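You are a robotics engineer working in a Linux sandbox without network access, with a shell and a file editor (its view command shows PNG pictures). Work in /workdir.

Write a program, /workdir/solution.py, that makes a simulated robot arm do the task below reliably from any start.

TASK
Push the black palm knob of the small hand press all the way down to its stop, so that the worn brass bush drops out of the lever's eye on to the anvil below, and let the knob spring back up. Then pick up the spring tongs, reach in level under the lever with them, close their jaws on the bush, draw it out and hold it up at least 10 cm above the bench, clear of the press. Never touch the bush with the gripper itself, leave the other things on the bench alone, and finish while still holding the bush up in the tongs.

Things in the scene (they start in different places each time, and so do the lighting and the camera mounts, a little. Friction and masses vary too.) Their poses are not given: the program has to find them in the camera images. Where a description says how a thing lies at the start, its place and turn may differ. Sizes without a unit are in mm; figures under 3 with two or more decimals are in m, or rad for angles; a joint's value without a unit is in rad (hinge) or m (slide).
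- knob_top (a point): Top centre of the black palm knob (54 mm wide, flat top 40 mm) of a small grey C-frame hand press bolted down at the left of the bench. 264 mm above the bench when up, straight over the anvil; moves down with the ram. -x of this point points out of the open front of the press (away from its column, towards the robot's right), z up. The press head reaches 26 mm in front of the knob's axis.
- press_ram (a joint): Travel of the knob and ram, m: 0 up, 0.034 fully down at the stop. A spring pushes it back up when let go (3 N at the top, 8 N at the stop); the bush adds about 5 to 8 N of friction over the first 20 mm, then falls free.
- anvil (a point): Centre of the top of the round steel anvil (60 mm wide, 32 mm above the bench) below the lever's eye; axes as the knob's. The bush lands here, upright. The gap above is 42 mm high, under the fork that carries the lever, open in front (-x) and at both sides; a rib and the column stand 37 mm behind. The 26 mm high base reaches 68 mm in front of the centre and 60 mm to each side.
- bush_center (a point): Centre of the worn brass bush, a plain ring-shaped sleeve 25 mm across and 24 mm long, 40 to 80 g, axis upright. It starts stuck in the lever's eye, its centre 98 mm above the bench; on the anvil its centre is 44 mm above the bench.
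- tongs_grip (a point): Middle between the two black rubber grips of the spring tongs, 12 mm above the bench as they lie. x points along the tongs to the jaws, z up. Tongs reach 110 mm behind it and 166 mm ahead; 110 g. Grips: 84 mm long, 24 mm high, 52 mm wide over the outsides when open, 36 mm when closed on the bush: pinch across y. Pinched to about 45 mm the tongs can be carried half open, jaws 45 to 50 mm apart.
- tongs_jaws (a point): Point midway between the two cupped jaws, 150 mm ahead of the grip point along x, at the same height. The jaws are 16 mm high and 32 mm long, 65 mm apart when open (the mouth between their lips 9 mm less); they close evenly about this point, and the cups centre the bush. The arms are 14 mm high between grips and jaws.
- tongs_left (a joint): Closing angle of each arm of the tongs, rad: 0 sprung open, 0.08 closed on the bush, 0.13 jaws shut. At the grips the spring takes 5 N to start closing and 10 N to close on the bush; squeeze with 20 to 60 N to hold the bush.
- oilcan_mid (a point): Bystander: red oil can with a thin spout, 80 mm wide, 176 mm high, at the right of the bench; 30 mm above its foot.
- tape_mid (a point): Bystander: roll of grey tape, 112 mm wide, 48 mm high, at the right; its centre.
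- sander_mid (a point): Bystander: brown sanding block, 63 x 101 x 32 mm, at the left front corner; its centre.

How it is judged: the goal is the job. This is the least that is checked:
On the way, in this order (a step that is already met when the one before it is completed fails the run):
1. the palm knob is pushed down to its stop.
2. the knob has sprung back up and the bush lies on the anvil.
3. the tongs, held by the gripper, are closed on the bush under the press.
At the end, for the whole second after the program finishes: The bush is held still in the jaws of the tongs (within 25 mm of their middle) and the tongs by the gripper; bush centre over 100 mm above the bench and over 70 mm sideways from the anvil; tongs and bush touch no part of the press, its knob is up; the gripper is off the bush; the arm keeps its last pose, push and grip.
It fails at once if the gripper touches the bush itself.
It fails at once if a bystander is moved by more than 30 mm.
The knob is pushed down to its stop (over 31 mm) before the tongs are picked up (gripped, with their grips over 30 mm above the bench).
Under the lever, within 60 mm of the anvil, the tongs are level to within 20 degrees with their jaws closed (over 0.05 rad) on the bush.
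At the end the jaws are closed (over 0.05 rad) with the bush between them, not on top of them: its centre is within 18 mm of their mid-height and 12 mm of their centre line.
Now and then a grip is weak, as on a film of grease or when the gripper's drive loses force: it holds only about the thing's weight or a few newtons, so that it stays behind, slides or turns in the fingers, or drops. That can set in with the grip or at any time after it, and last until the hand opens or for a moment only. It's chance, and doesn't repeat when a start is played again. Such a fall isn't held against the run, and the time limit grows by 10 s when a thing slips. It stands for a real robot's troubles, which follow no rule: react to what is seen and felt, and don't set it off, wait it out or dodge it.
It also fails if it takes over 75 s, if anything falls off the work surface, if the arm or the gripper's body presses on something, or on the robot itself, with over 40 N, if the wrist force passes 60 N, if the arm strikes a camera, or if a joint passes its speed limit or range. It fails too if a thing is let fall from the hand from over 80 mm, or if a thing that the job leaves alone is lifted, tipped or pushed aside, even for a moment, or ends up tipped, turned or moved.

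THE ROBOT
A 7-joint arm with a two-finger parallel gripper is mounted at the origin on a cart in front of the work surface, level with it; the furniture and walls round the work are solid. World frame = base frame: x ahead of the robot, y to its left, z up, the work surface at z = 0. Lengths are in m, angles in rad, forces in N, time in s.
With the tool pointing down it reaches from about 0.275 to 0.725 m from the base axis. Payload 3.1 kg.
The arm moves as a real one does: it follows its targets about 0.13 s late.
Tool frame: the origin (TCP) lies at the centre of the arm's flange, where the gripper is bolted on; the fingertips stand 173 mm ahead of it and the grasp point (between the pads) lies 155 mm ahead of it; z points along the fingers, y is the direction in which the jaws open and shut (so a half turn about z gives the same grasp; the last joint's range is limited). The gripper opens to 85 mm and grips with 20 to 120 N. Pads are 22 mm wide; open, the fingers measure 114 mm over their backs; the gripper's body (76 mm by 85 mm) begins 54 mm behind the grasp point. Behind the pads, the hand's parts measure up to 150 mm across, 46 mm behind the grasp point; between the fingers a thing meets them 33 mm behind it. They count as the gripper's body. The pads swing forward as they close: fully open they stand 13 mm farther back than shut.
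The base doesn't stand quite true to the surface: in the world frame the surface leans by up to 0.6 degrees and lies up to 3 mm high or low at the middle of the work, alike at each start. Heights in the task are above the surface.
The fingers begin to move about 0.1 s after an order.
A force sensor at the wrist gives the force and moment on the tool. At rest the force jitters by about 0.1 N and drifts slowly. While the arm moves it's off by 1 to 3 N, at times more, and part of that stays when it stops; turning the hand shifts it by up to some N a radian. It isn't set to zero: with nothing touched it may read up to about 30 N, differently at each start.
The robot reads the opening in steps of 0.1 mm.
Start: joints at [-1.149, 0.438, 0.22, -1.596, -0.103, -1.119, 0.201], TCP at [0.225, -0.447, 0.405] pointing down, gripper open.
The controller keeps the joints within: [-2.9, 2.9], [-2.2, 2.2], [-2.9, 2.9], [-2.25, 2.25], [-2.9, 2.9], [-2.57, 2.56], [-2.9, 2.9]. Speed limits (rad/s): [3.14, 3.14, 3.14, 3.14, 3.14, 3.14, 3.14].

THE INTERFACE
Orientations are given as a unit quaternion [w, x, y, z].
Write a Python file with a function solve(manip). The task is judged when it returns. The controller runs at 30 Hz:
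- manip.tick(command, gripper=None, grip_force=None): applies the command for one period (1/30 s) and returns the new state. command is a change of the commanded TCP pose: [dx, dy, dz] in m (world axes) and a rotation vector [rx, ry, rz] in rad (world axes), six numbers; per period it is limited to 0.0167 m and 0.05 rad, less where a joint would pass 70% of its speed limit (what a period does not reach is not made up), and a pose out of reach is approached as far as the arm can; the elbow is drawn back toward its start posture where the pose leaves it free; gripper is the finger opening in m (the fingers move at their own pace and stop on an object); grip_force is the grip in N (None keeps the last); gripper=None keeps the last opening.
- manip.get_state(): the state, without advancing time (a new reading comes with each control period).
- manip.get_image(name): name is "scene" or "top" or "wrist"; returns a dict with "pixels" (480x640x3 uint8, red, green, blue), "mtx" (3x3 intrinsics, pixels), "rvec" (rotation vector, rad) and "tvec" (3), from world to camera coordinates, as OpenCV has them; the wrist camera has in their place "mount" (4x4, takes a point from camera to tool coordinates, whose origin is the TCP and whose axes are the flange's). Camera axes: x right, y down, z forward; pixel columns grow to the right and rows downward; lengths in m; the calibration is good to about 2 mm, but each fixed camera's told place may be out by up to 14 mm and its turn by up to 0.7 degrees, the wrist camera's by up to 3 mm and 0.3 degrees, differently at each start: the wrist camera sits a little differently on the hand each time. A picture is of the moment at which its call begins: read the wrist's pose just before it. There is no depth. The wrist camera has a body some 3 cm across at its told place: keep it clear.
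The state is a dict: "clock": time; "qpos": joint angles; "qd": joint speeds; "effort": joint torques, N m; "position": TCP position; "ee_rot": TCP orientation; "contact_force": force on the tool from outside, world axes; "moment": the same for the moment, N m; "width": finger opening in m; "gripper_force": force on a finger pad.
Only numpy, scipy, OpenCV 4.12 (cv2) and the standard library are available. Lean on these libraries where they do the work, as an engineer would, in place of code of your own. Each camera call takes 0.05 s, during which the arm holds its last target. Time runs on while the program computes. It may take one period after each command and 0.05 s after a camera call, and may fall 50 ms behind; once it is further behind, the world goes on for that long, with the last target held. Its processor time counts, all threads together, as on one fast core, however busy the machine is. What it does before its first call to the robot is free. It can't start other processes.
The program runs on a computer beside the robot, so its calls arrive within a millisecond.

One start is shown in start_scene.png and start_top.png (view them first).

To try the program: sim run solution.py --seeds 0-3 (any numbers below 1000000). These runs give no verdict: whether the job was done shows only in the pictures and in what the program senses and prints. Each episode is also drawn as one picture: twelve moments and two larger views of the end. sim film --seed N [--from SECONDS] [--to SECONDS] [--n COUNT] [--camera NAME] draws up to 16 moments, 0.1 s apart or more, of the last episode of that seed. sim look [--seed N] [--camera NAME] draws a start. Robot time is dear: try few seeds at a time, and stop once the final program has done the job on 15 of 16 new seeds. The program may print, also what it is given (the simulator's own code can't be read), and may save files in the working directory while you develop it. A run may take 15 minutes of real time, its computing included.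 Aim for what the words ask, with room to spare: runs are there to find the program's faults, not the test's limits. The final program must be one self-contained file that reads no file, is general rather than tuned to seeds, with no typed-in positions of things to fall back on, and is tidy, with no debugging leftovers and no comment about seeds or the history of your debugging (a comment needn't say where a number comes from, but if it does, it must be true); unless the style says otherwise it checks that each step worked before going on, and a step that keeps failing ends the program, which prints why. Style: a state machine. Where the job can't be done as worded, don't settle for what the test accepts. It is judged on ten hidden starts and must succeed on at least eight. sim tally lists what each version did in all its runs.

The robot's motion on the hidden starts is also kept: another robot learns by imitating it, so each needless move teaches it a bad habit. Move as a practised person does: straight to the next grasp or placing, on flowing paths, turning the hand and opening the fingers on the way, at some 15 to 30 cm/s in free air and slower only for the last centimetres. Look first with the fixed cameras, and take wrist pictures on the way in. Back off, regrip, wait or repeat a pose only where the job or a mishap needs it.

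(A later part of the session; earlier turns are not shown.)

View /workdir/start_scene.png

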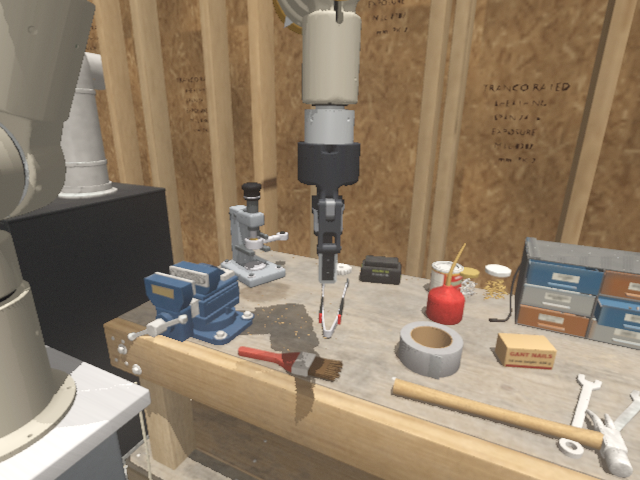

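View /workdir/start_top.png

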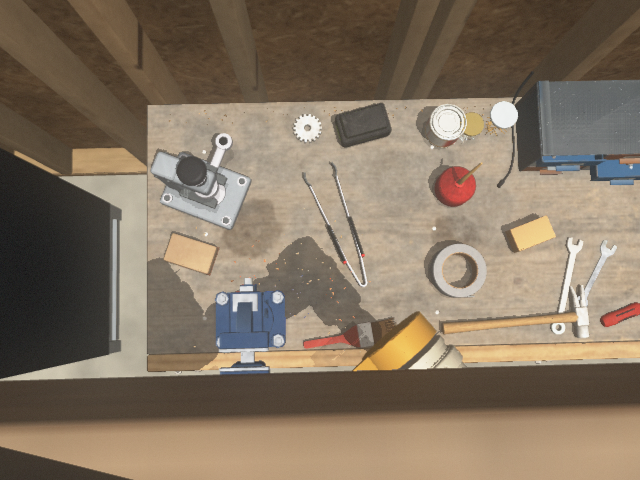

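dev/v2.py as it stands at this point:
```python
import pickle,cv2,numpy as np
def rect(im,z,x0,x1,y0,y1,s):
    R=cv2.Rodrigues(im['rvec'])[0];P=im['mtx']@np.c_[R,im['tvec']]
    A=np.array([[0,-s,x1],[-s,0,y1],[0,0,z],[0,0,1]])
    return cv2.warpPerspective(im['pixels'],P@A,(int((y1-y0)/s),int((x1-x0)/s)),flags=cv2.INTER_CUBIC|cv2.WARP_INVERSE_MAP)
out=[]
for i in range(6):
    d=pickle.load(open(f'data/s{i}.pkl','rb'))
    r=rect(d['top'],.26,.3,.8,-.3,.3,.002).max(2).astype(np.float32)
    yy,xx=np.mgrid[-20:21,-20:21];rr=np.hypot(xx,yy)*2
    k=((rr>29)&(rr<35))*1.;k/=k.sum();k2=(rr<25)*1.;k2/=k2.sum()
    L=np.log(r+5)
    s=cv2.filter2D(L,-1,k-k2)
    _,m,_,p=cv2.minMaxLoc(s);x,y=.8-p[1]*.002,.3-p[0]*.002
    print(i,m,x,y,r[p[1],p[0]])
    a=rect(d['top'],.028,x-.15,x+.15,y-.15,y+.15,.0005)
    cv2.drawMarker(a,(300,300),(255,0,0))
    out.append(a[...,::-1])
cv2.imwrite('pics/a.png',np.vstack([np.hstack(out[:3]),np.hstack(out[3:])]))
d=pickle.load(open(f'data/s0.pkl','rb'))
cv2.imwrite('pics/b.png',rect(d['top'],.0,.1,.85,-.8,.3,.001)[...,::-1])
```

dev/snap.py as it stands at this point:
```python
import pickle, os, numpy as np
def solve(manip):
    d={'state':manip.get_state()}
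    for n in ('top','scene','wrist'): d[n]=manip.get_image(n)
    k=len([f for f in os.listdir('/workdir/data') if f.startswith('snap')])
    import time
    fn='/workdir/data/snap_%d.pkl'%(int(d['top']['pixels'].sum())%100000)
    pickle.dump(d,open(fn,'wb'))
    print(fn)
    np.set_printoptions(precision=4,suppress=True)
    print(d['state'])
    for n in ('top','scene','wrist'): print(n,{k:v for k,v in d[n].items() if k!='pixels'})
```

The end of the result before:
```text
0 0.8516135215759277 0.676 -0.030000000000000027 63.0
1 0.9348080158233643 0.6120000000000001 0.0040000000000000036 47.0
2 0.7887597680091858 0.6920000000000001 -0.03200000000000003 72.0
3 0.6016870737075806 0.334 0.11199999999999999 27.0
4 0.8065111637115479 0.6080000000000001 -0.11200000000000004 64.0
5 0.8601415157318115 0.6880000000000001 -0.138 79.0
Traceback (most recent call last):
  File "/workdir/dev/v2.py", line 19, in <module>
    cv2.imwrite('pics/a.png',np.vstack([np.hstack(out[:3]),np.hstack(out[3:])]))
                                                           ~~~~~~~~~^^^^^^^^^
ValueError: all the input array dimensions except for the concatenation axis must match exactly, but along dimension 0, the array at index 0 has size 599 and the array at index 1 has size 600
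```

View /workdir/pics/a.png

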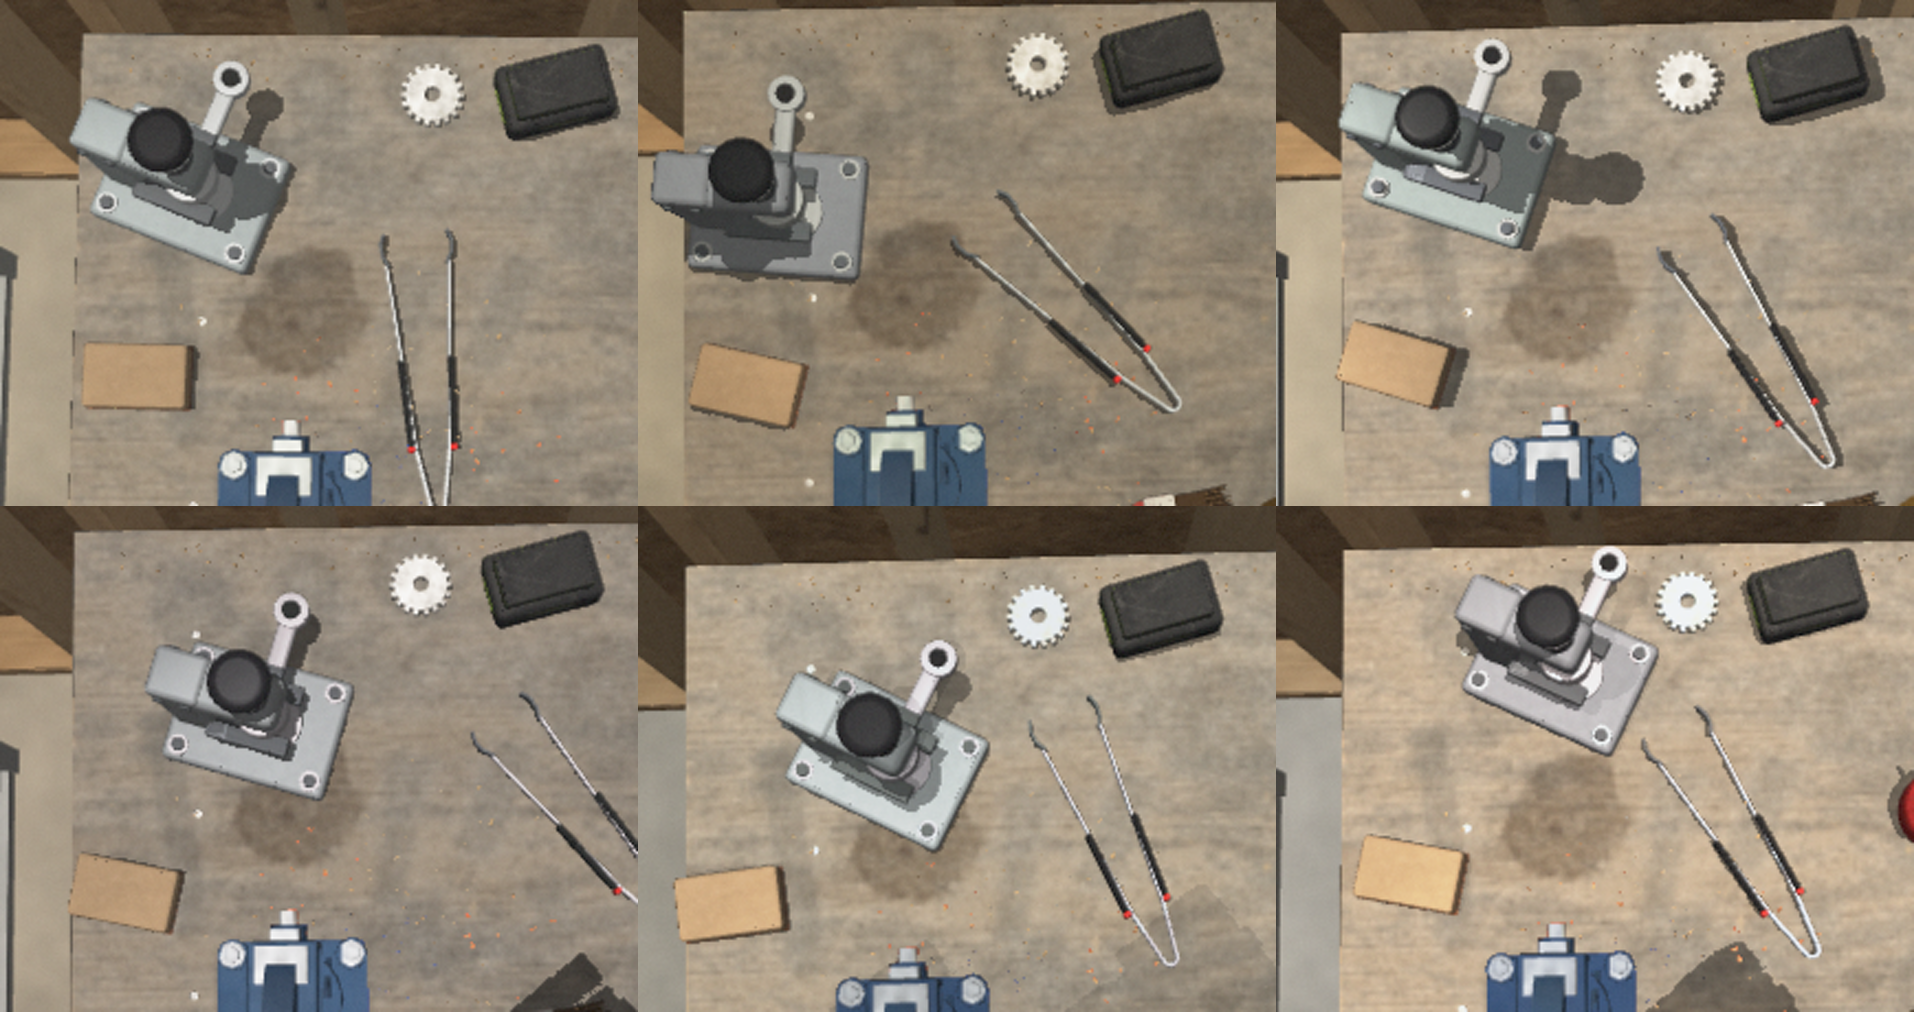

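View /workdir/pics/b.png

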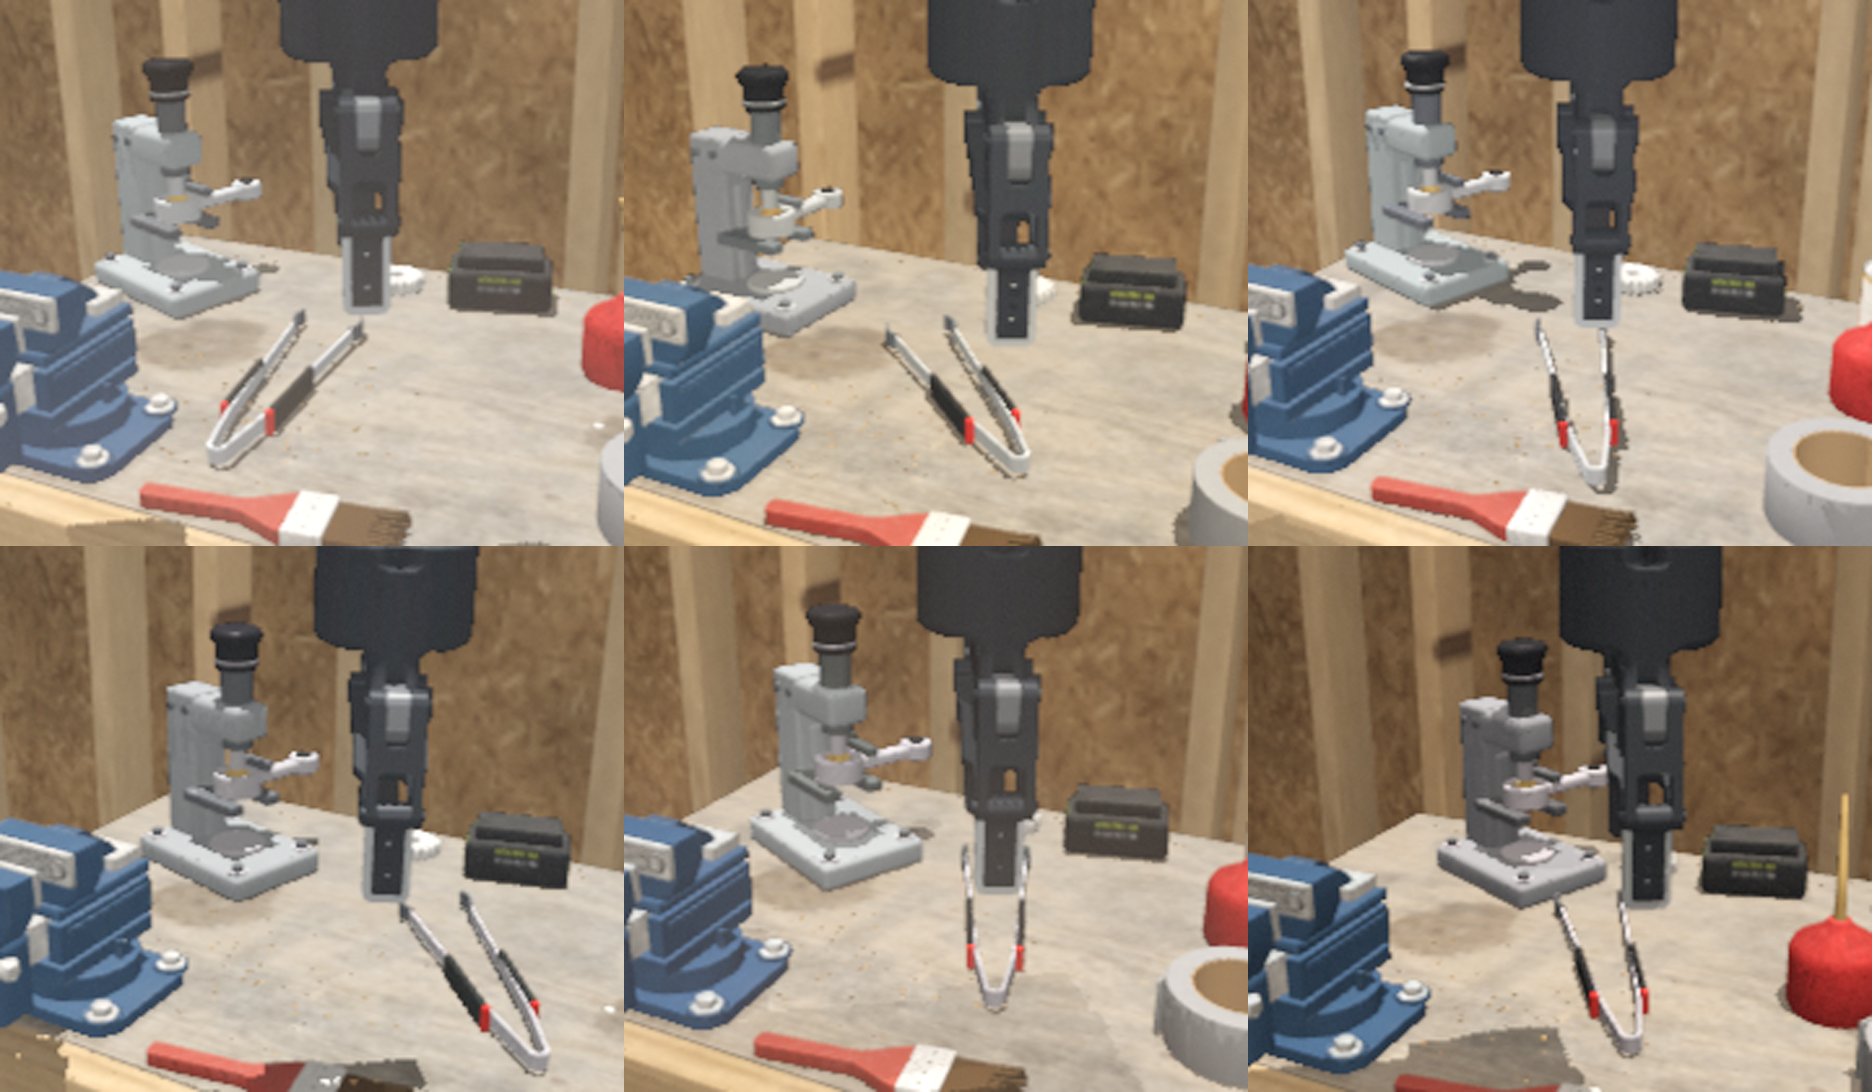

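```bash
cd /workdir; sed -i 's/int((y1-y0)\/s),int((x1-x0)\/s)/round((y1-y0)\/s),round((x1-x0)\/s)/; s/.26,.3,.8,-.3,.3/.26,.45,.8,-.3,.3/' dev/v2.py; python dev/v2.py
```

View /workdir/pics/a.png

View /workdir/pics/b.png

```text
0 0.8516135215759277 0.676 -0.030000000000000027 63.0
1 0.9348080158233643 0.6120000000000001 0.0040000000000000036 47.0
2 0.7887597680091858 0.6920000000000001 -0.03200000000000003 72.0
3 0.5379406213760376 0.628 -0.11400000000000005 87.0
4 0.8065111637115479 0.6080000000000001 -0.11200000000000004 64.0
5 0.8601415157318115 0.6880000000000001 -0.138 79.0
```

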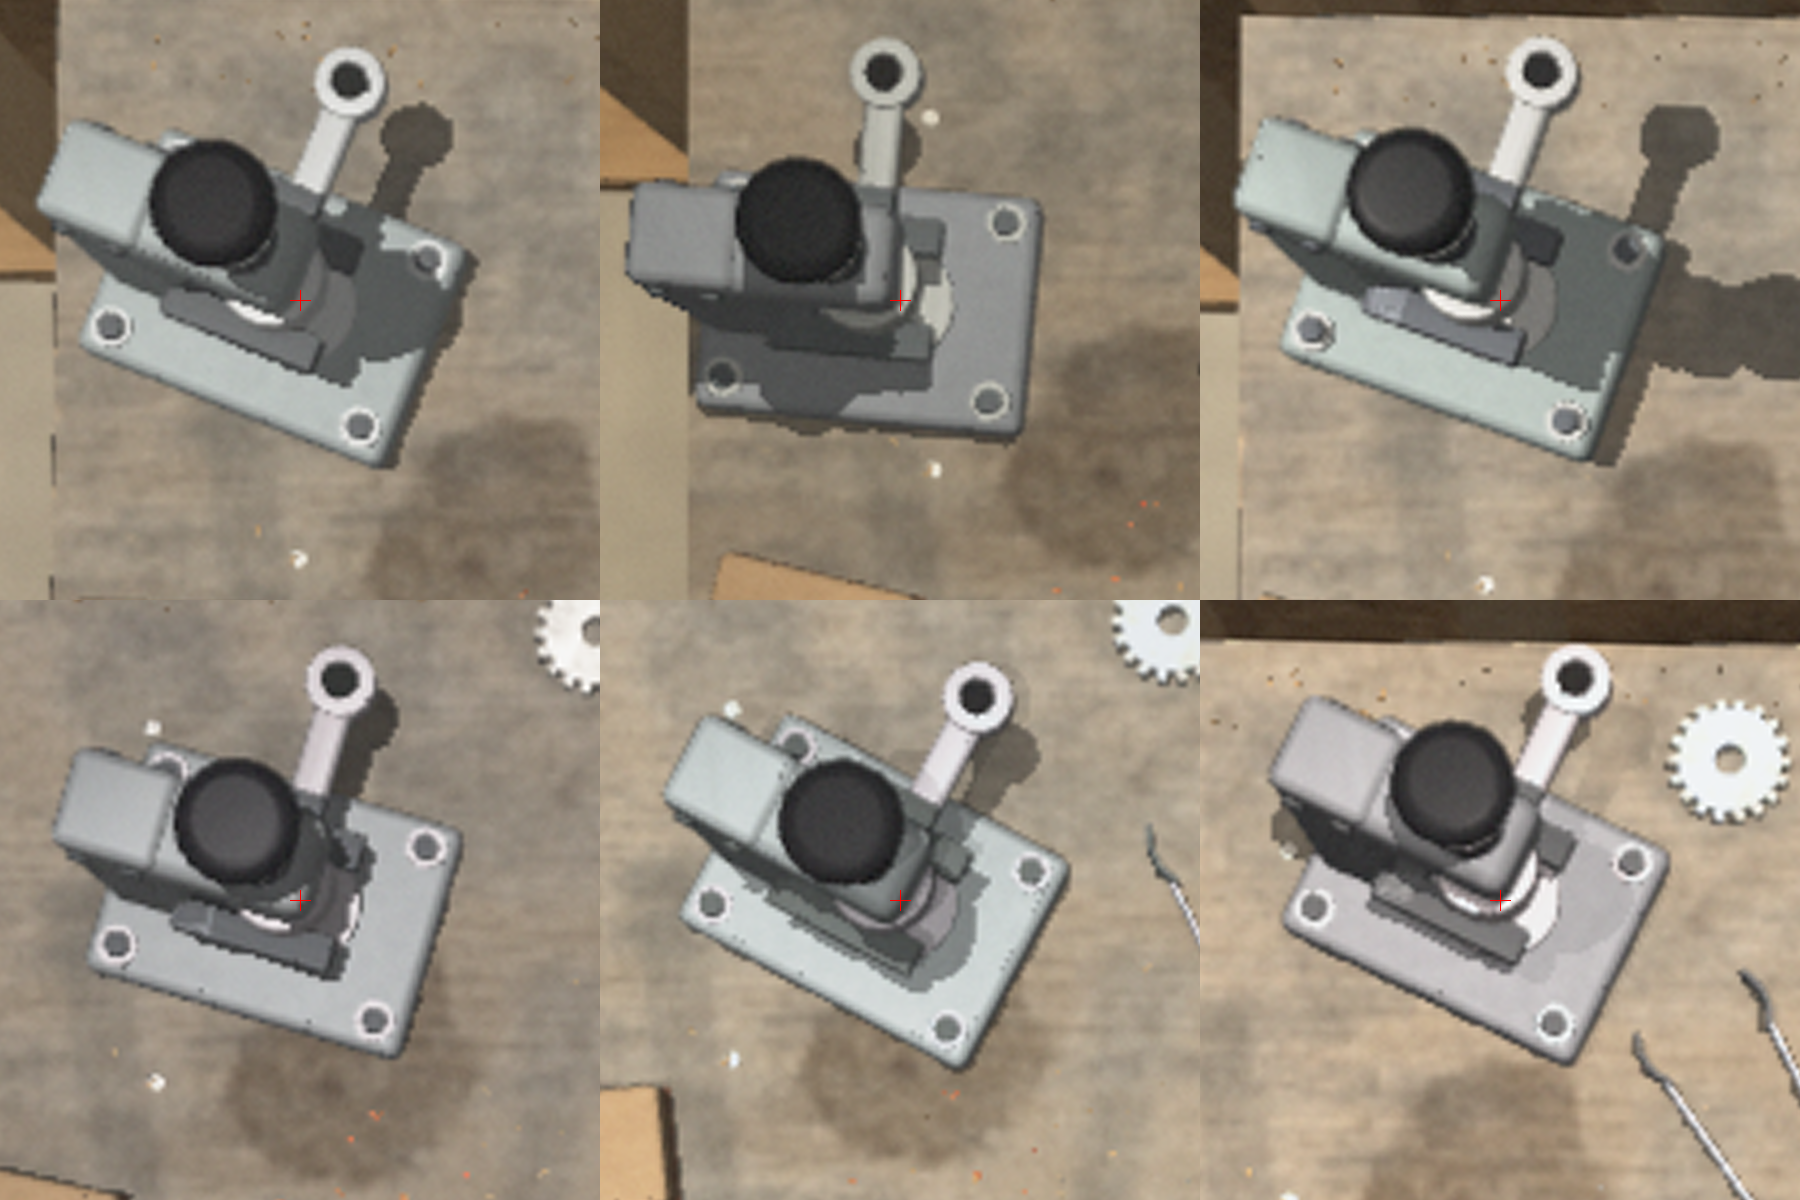

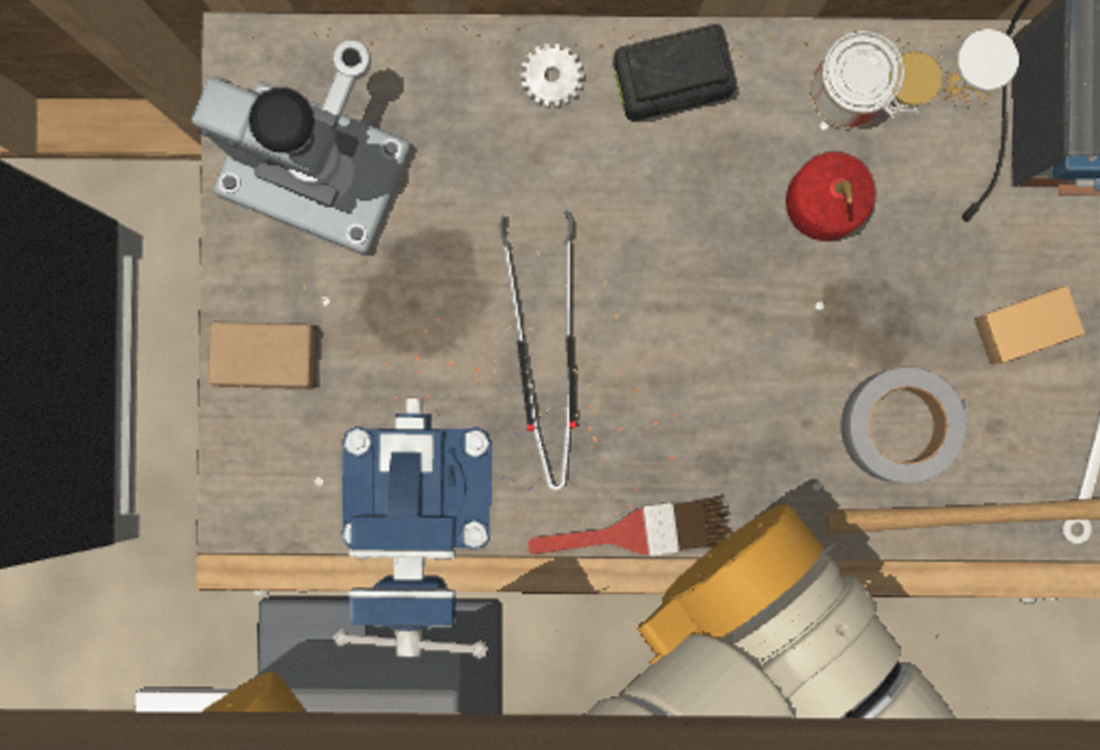

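```bash
cd /workdir; cat > dev/lib.py <<'E'
import pickle, numpy as np, cv2
from scipy.spatial.transform import Rotation as Rot
def down(yaw,tilt=0.):
    # tilt>0: fingers point toward tool +x
    return Rot.from_euler('z',yaw)*Rot.from_euler('x',np.pi)*Rot.from_euler('y',tilt)
class A:
    def __init__(s,m):
        s.m=m;s.s=m.get_state();s.p=np.array(s.s['position']);s.R=s.rot();s.log=[];s.ims=[]
    def rot(s): return Rot.from_quat(s.s['ee_rot'],scalar_first=True)
    def step(s,p,R,g=None,f=None):
        s.s=s.m.tick(np.r_[p-s.p,(R*s.R.inv()).as_rotvec()],g,f);s.p=p;s.R=R
        s.log.append(dict(s.s,cp=p,cq=R.as_quat()))
    def go(s,pt,R,T,g=None,f=None,off=.155,stop=None):
        a=s.p+s.R.apply([0,0,off]);R0=s.R;rv=(R*R0.inv()).as_rotvec();n=int(T*30)
        for i in range(1,n+1):
            u=i/n;u=u*u*(3-2*u);Ri=Rot.from_rotvec(rv*u)*R0
            s.step(a+(np.array(pt)-a)*u-Ri.apply([0,0,off]),Ri,g,f)
            if stop and stop(): return
    def wait(s,T,g=None,f=None):
        for i in range(int(T*30)): s.step(s.p,s.R,g,f)
    def snap(s,tag,n='wrist'):
        st=s.m.get_state();im=s.m.get_image(n);im['state']=st;im['tag']=tag;im['name']=n;s.ims.append(im)
        print(tag,n,'err',np.round((st['position']-s.p)*1e3,1),np.round(np.degrees((s.rot()*s.R.inv()).as_rotvec()),2),'q',np.round(st['qpos'],2),'w',st['width'],'gf',round(st['gripper_force'],1))
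    def save(s,fn): pickle.dump((s.log,s.ims),open('/workdir/data/'+fn,'wb'))
E
cat > dev/e1_body.py <<'E'
def solve(m):
    a=A(m);r=np.radians
    k=np.array([.612,.004,.264])
    a.go([.42,-.3,.3],down(r(-90)),1.5);a.snap('mov')
    a.go(k+[-.05,-.1,.07],down(r(-110)),1.5);a.wait(.4);a.snap('pre')
    a.go(k+[0,0,.06],down(r(-110)),1,g=0);a.wait(.6);a.snap('above')
    a.go(k+[-.02,-.1,.03],down(r(-110)),1,g=.085);a.wait(.4);a.snap('back')
    a.go(k+[-.04,-.12,-.08],down(r(-110)),1);a.wait(.4);a.snap('back2')
    a.go([.53,-.24,.14],down(r(-137)),1.2);a.wait(.4);a.snap('t1')
    a.go([.485,-.29,.08],down(r(-137)),1.);a.wait(.4);a.snap('t2')
    a.go([.485,-.29,.14],down(r(-50)),1.6);
    a.go([.485,-.29,.14],down(r(43)),1.6);a.wait(.4);a.snap('t3')
    a.go([.485,-.29,.07],down(r(43),r(40)),1.6);a.wait(.4);a.snap('t4');a.snap('t4','scene')
    a.go([.59,-.16,.07],down(r(80),r(40)),1.6);a.wait(.4);a.snap('t5');a.snap('t5','scene')
    a.save('e1.pkl')
E
cat dev/lib.py dev/e1_body.py > dev/e1.py; sim run dev/e1.py --seeds 1
cat > dev/sheet.py <<'E'
import pickle,sys,cv2,numpy as np
log,ims=pickle.load(open(sys.argv[1],'rb'))[:2]
sel=[ims[int(i)] for i in sys.argv[2].split(',')] if len(sys.argv)>2 else ims
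t=[]
for im in sel:
    p=im['pixels'][...,::-1].copy();cv2.putText(p,im['tag'],(5,20),0,.7,(0,255,255),2);t.append(p)
while len(t)%3:t.append(t[0]*0)
cv2.imwrite('pics/a.png',np.vstack([np.hstack(t[i:i+3]) for i in range(0,len(t),3)]))
E
python dev/sheet.py data/e1.pkl
```

View /workdir/pics/a.png

```text
seed 1: ran (20.3 s)
  peaks (forces smoothed over 0.04 s; joint_speed as a share of its limit): {'wrist_N': 1.45, 'joint_speed': 0.44}
  printed:
    mov wrist err [-5.7 -4.3  3.1] [-0.43 -0.3   0.57] q [-0.7   0.41  0.26 -1.46 -0.11 -1.27  1.13] w 0.085408 gf 0.0
    pre wrist err [ 0.3 -1.9  1.9] [-0.33  0.16 -0.05] q [-0.29  0.51  0.37 -1.19 -0.19 -1.47  1.98] w 0.085408 gf 0.0
    above wrist err [ 0.4 -2.5  2. ] [-0.34  0.14 -0.11] q [-0.14  0.62  0.46 -1.05 -0.26 -1.53  2.18] w 0.0 gf 0.0
    back wrist err [ 0.5 -1.4  2.4] [-0.32  0.09 -0.  ] q [-0.28  0.6   0.4  -1.16 -0.23 -1.42  2.  ] w 0.085 gf 0.0
    back2 wrist err [ 0.6 -2.2  2.5] [-0.3   0.07 -0.1 ] q [-0.29  0.67  0.31 -1.4  -0.22 -1.11  1.97] w 0.085 gf 0.0
    t1 wrist err [ 1.2 -1.9  1.6] [-0.14  0.2  -0.15] q [-0.45  0.75  0.2  -1.4  -0.17 -1.01  2.18] w 0.085 gf 0.0
    t2 wrist err [-0.3 -2.7  1.9] [-0.31  0.36 -0.05] q [-0.56  0.8   0.19 -1.52 -0.19 -0.84  2.09] w 0.085 gf 0.0
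    t3 wrist err [-0.3 -2.4  2.7] [ 0.13 -0.2  -0.22] q [-0.87  0.63  0.64 -1.68 -0.44 -0.97 -0.82] w 0.085 gf 0.0
    t4 wrist err [-0.5 -3.4  1.9] [ 0.27 -0.22 -0.38] q [-1.37  0.87  0.79 -1.7   0.2  -0.73 -1.69] w 0.085 gf 0.0
    t4 scene err [-0.1 -2.9  1.9] [ 0.27 -0.22 -0.38] q [-1.36  0.87  0.78 -1.7   0.2  -0.73 -1.69] w 0.085 gf 0.0
    t5 wrist err [ 0.  -2.5  1.2] [ 0.33  0.09 -0.18] q [-0.95  1.07  0.83 -1.2  -0.02 -1.24 -1.78] w 0.085 gf 0.0
    t5 scene err [ 0.1 -2.3  1.2] [ 0.33  0.09 -0.18] q [-0.95  1.07  0.83 -1.2  -0.02 -1.24 -1.78] w 0.085 gf 0.0
seed 1 drawn, picture: /workdir/pics/film_7_1.png
1 run
```

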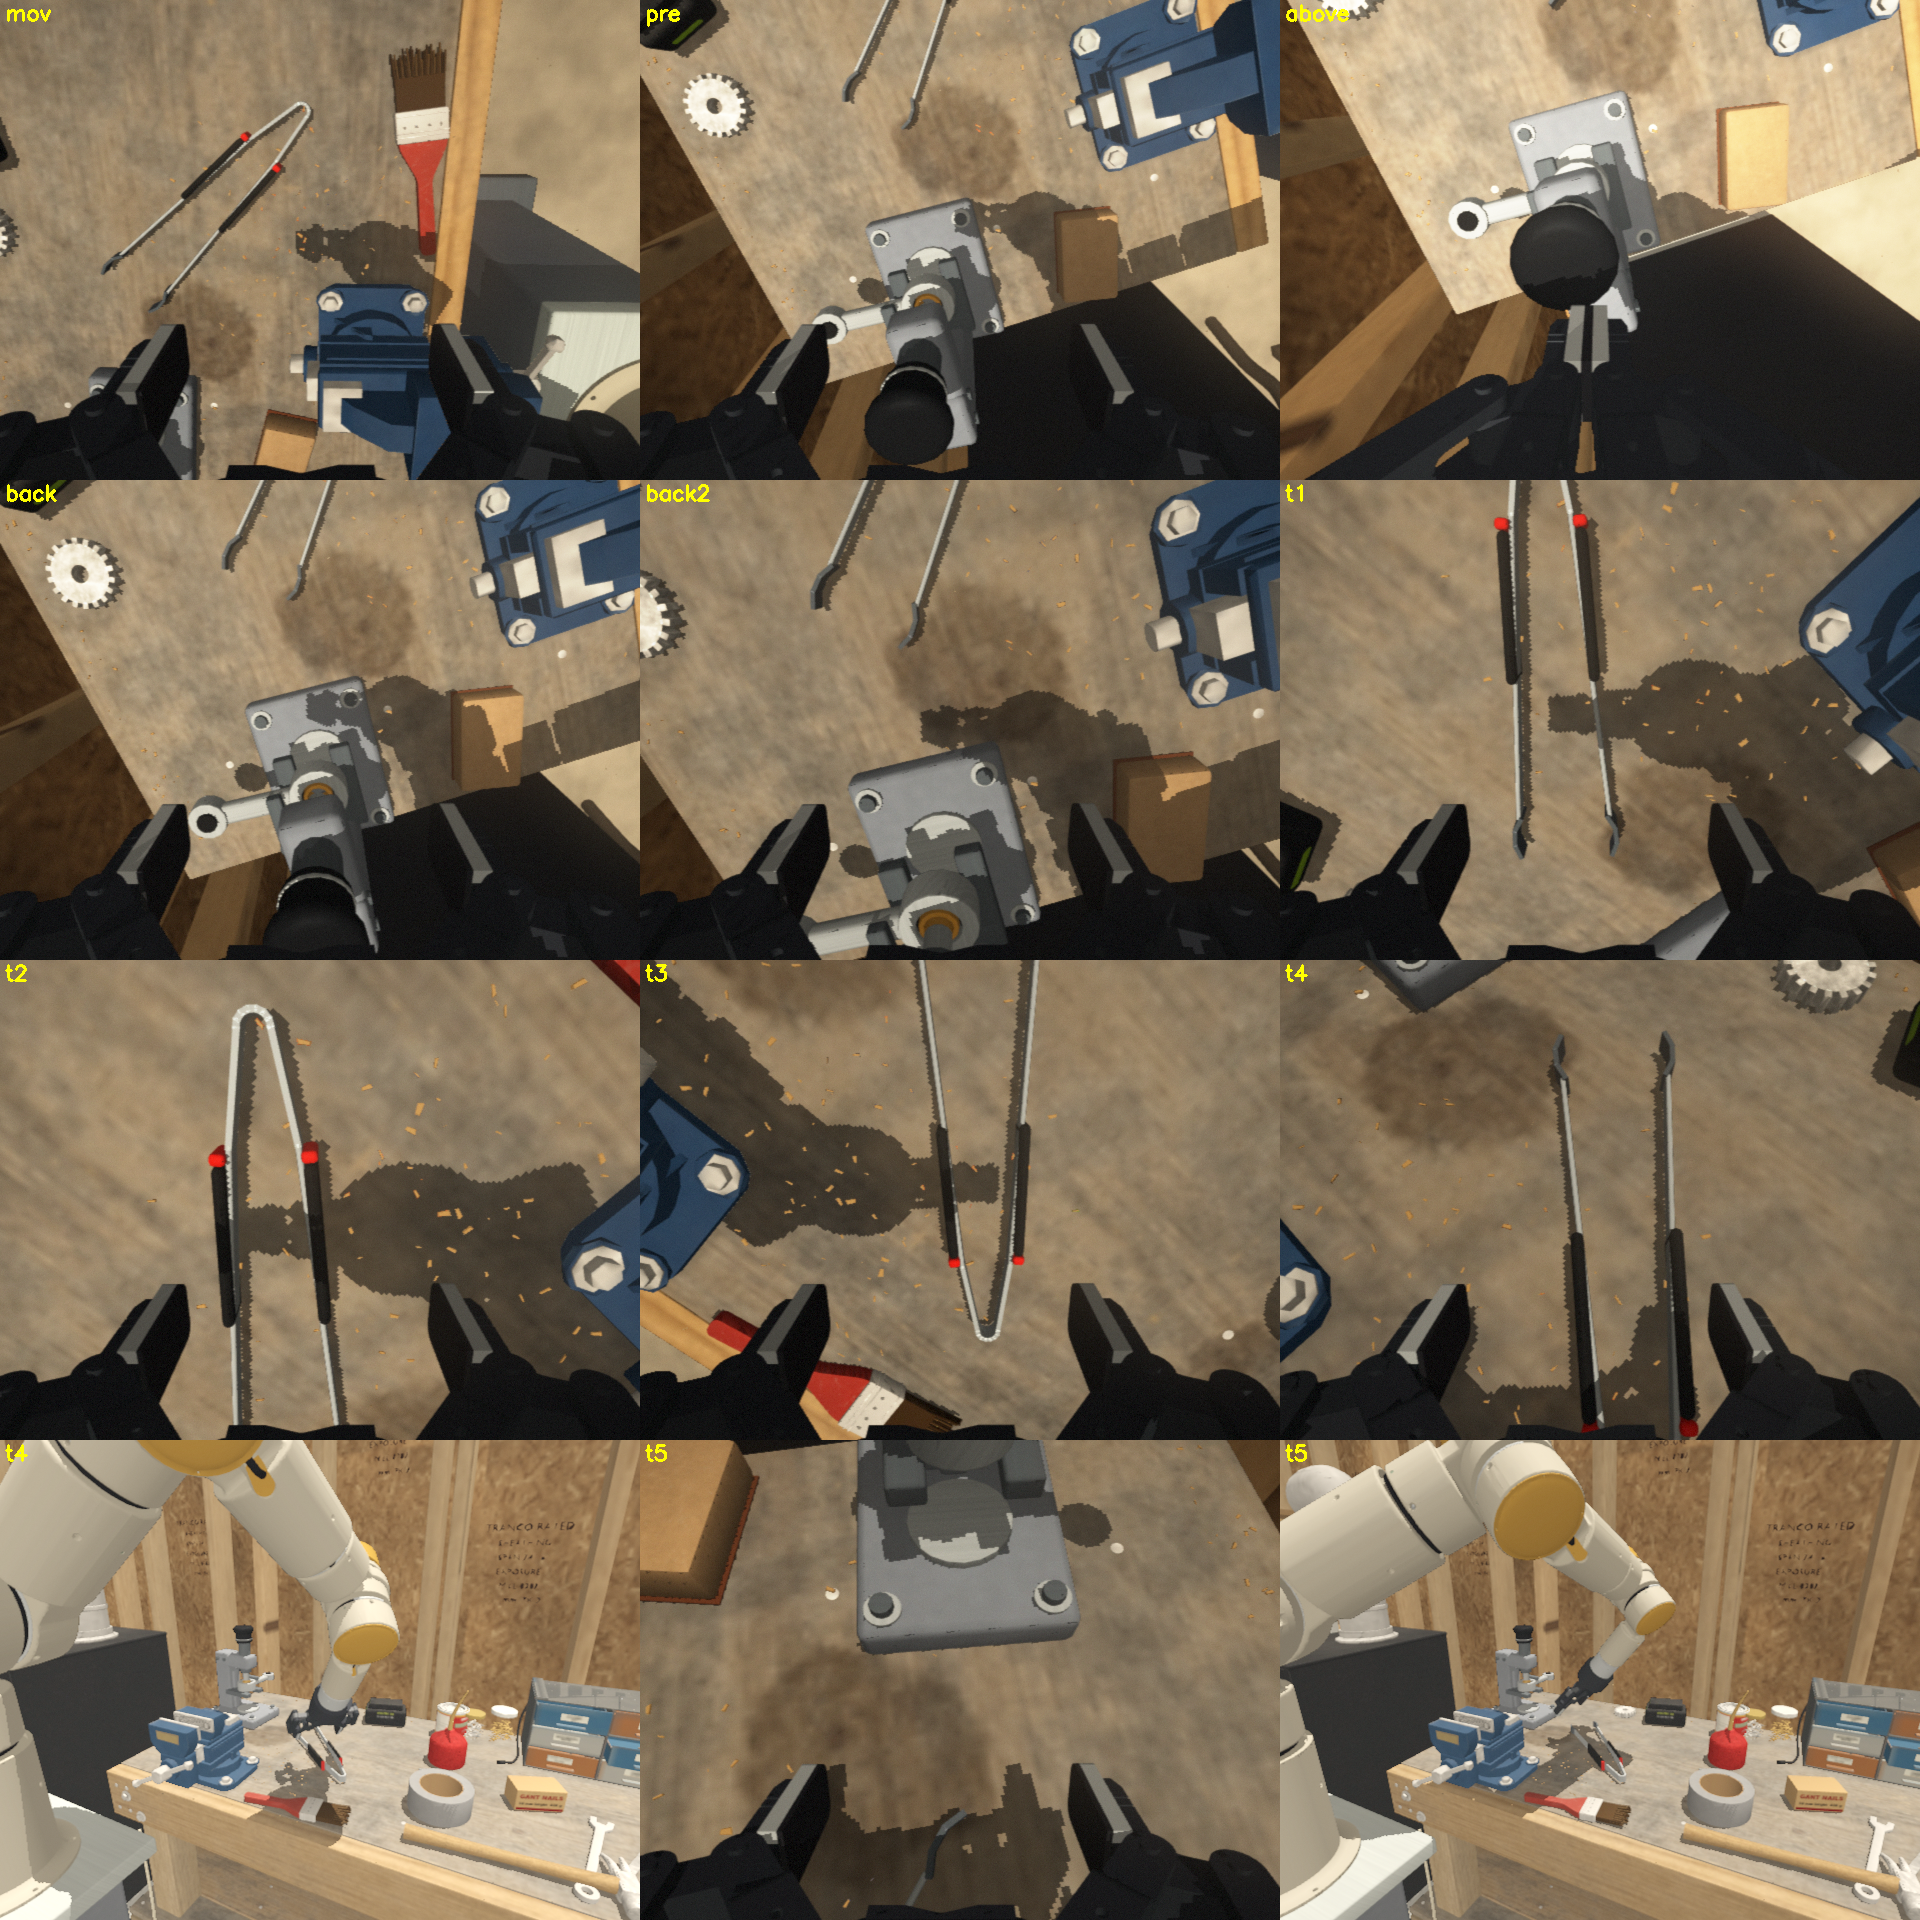

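```bash
cd /workdir; cat > dev/vv.py <<'E'
import pickle,cv2,numpy as np
from scipy.spatial.transform import Rotation as Rot
def Pm(im):
    if 'mount' in im:
        T=np.eye(4);T[:3,:3]=Rot.from_quat(im['state']['ee_rot'],scalar_first=True).as_matrix();T[:3,3]=im['state']['position']
        return im['mtx']@np.linalg.inv(T@im['mount'])[:3]
    return im['mtx']@np.c_[cv2.Rodrigues(im['rvec'])[0],im['tvec']]
def rect(im,o,yaw,z,x0,x1,y0,y1,s,grid=.01):
    c,sn=np.cos(yaw),np.sin(yaw)
    A=np.array([[c,-sn,o[0]],[sn,c,o[1]],[0,0,z],[0,0,1]])@np.array([[s,0,x0],[0,-s,y1],[0,0,1]])
    r=cv2.warpPerspective(im['pixels'],Pm(im)@A,(round((x1-x0)/s),round((y1-y0)/s)),flags=cv2.INTER_CUBIC|cv2.WARP_INVERSE_MAP)[...,::-1].copy()
    if grid:
      for x in np.arange(np.ceil(x0/grid),x1/grid):
        for y in np.arange(np.ceil(y0/grid),y1/grid):
            cv2.circle(r,(round((x*grid-x0)/s),round((y1-y*grid)/s)),2 if x%5==0 and y%5==0 else 1,(0,255,0) if x and y else (255,255,0),-1)
    return r
def tri(ims,uv):
    A=[]
    for im,(u,v) in zip(ims,uv):
        P=Pm(im);A+=[u*P[2]-P[0],v*P[2]-P[1]]
    A=np.array(A);X=np.linalg.lstsq(A[:,:3],-A[:,3],rcond=None)[0]
    return X,[np.round((lambda h:h[:2]/h[2])(Pm(im)@np.r_[X,1])-w,1) for im,w in zip(ims,uv)]
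E
cat > dev/v3.py <<'E'
from vv import *
log,ims=pickle.load(open('data/e1.pkl','rb'))
I={i['tag']:i for i in ims if i['name']=='wrist'}
L=tri([I['mov'],I['t1'],I['t2']],[(245,137),(221,43),(217,199)]);R=tri([I['mov'],I['t1'],I['t2']],[(278,168),(300,40),(310,196)])
print(L,R)
print('hole',tri([I['pre'],I['above'],I['back']],[(189,326),(187,220),(207,343)]))
print('b1',tri([I['pre'],I['above'],I['back'],I['back2']],[(240,240),(245,135),(260,241),(228,321)]))
print('b2',tri([I['pre'],I['above'],I['back'],I['back2']],[(321,218),(335,110),(350,218),(344,295)]))
m=(L[0]+R[0])/2;d=R[0]-L[0];yaw=np.arctan2(d[1],d[0])-np.pi/2;print(m,np.degrees(yaw))
o=m[:2]+.045*np.array([np.cos(yaw),np.sin(yaw)]);print(o)
cv2.imwrite('pics/a.png',np.vstack([rect(I[t],o,yaw,m[2]-.002,-.12,.18,-.04,.04,.00016) for t in('t1','t2','t3','t4')]))
E
python dev/v3.py
```

View /workdir/pics/a.png

```text
(array([ 0.48455042, -0.35099663,  0.02834128]), [array([ 0.1, -1.7]), array([ 1.4, -0.8]), array([0.9, 3.7])]) (array([ 0.45583828, -0.32232333,  0.02607501]), [array([-0.8, -1.7]), array([ 1.7, -0.7]), array([1.8, 2.1])])
hole (array([ 0.72205574, -0.02002602,  0.106565  ]), [array([-0.6,  2.1]), array([ 0.7, -0.4]), array([-0., -2.])])
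b1 (array([ 0.66526855, -0.06505293,  0.02551426]), [array([-0.4, -1.2]), array([-0.6,  0.5]), array([0.7, 0.2]), array([0.3, 0.8])])
b2 (array([ 0.57432406, -0.05755312,  0.027819  ]), [array([-0.2, -0. ]), array([-0.4, -0.1]), array([0.5, 0.5]), array([ 0.3, -0.5])])
[ 0.47019435 -0.33665998  0.02720814] 45.038787404968666
[ 0.50199261 -0.30481864]
```

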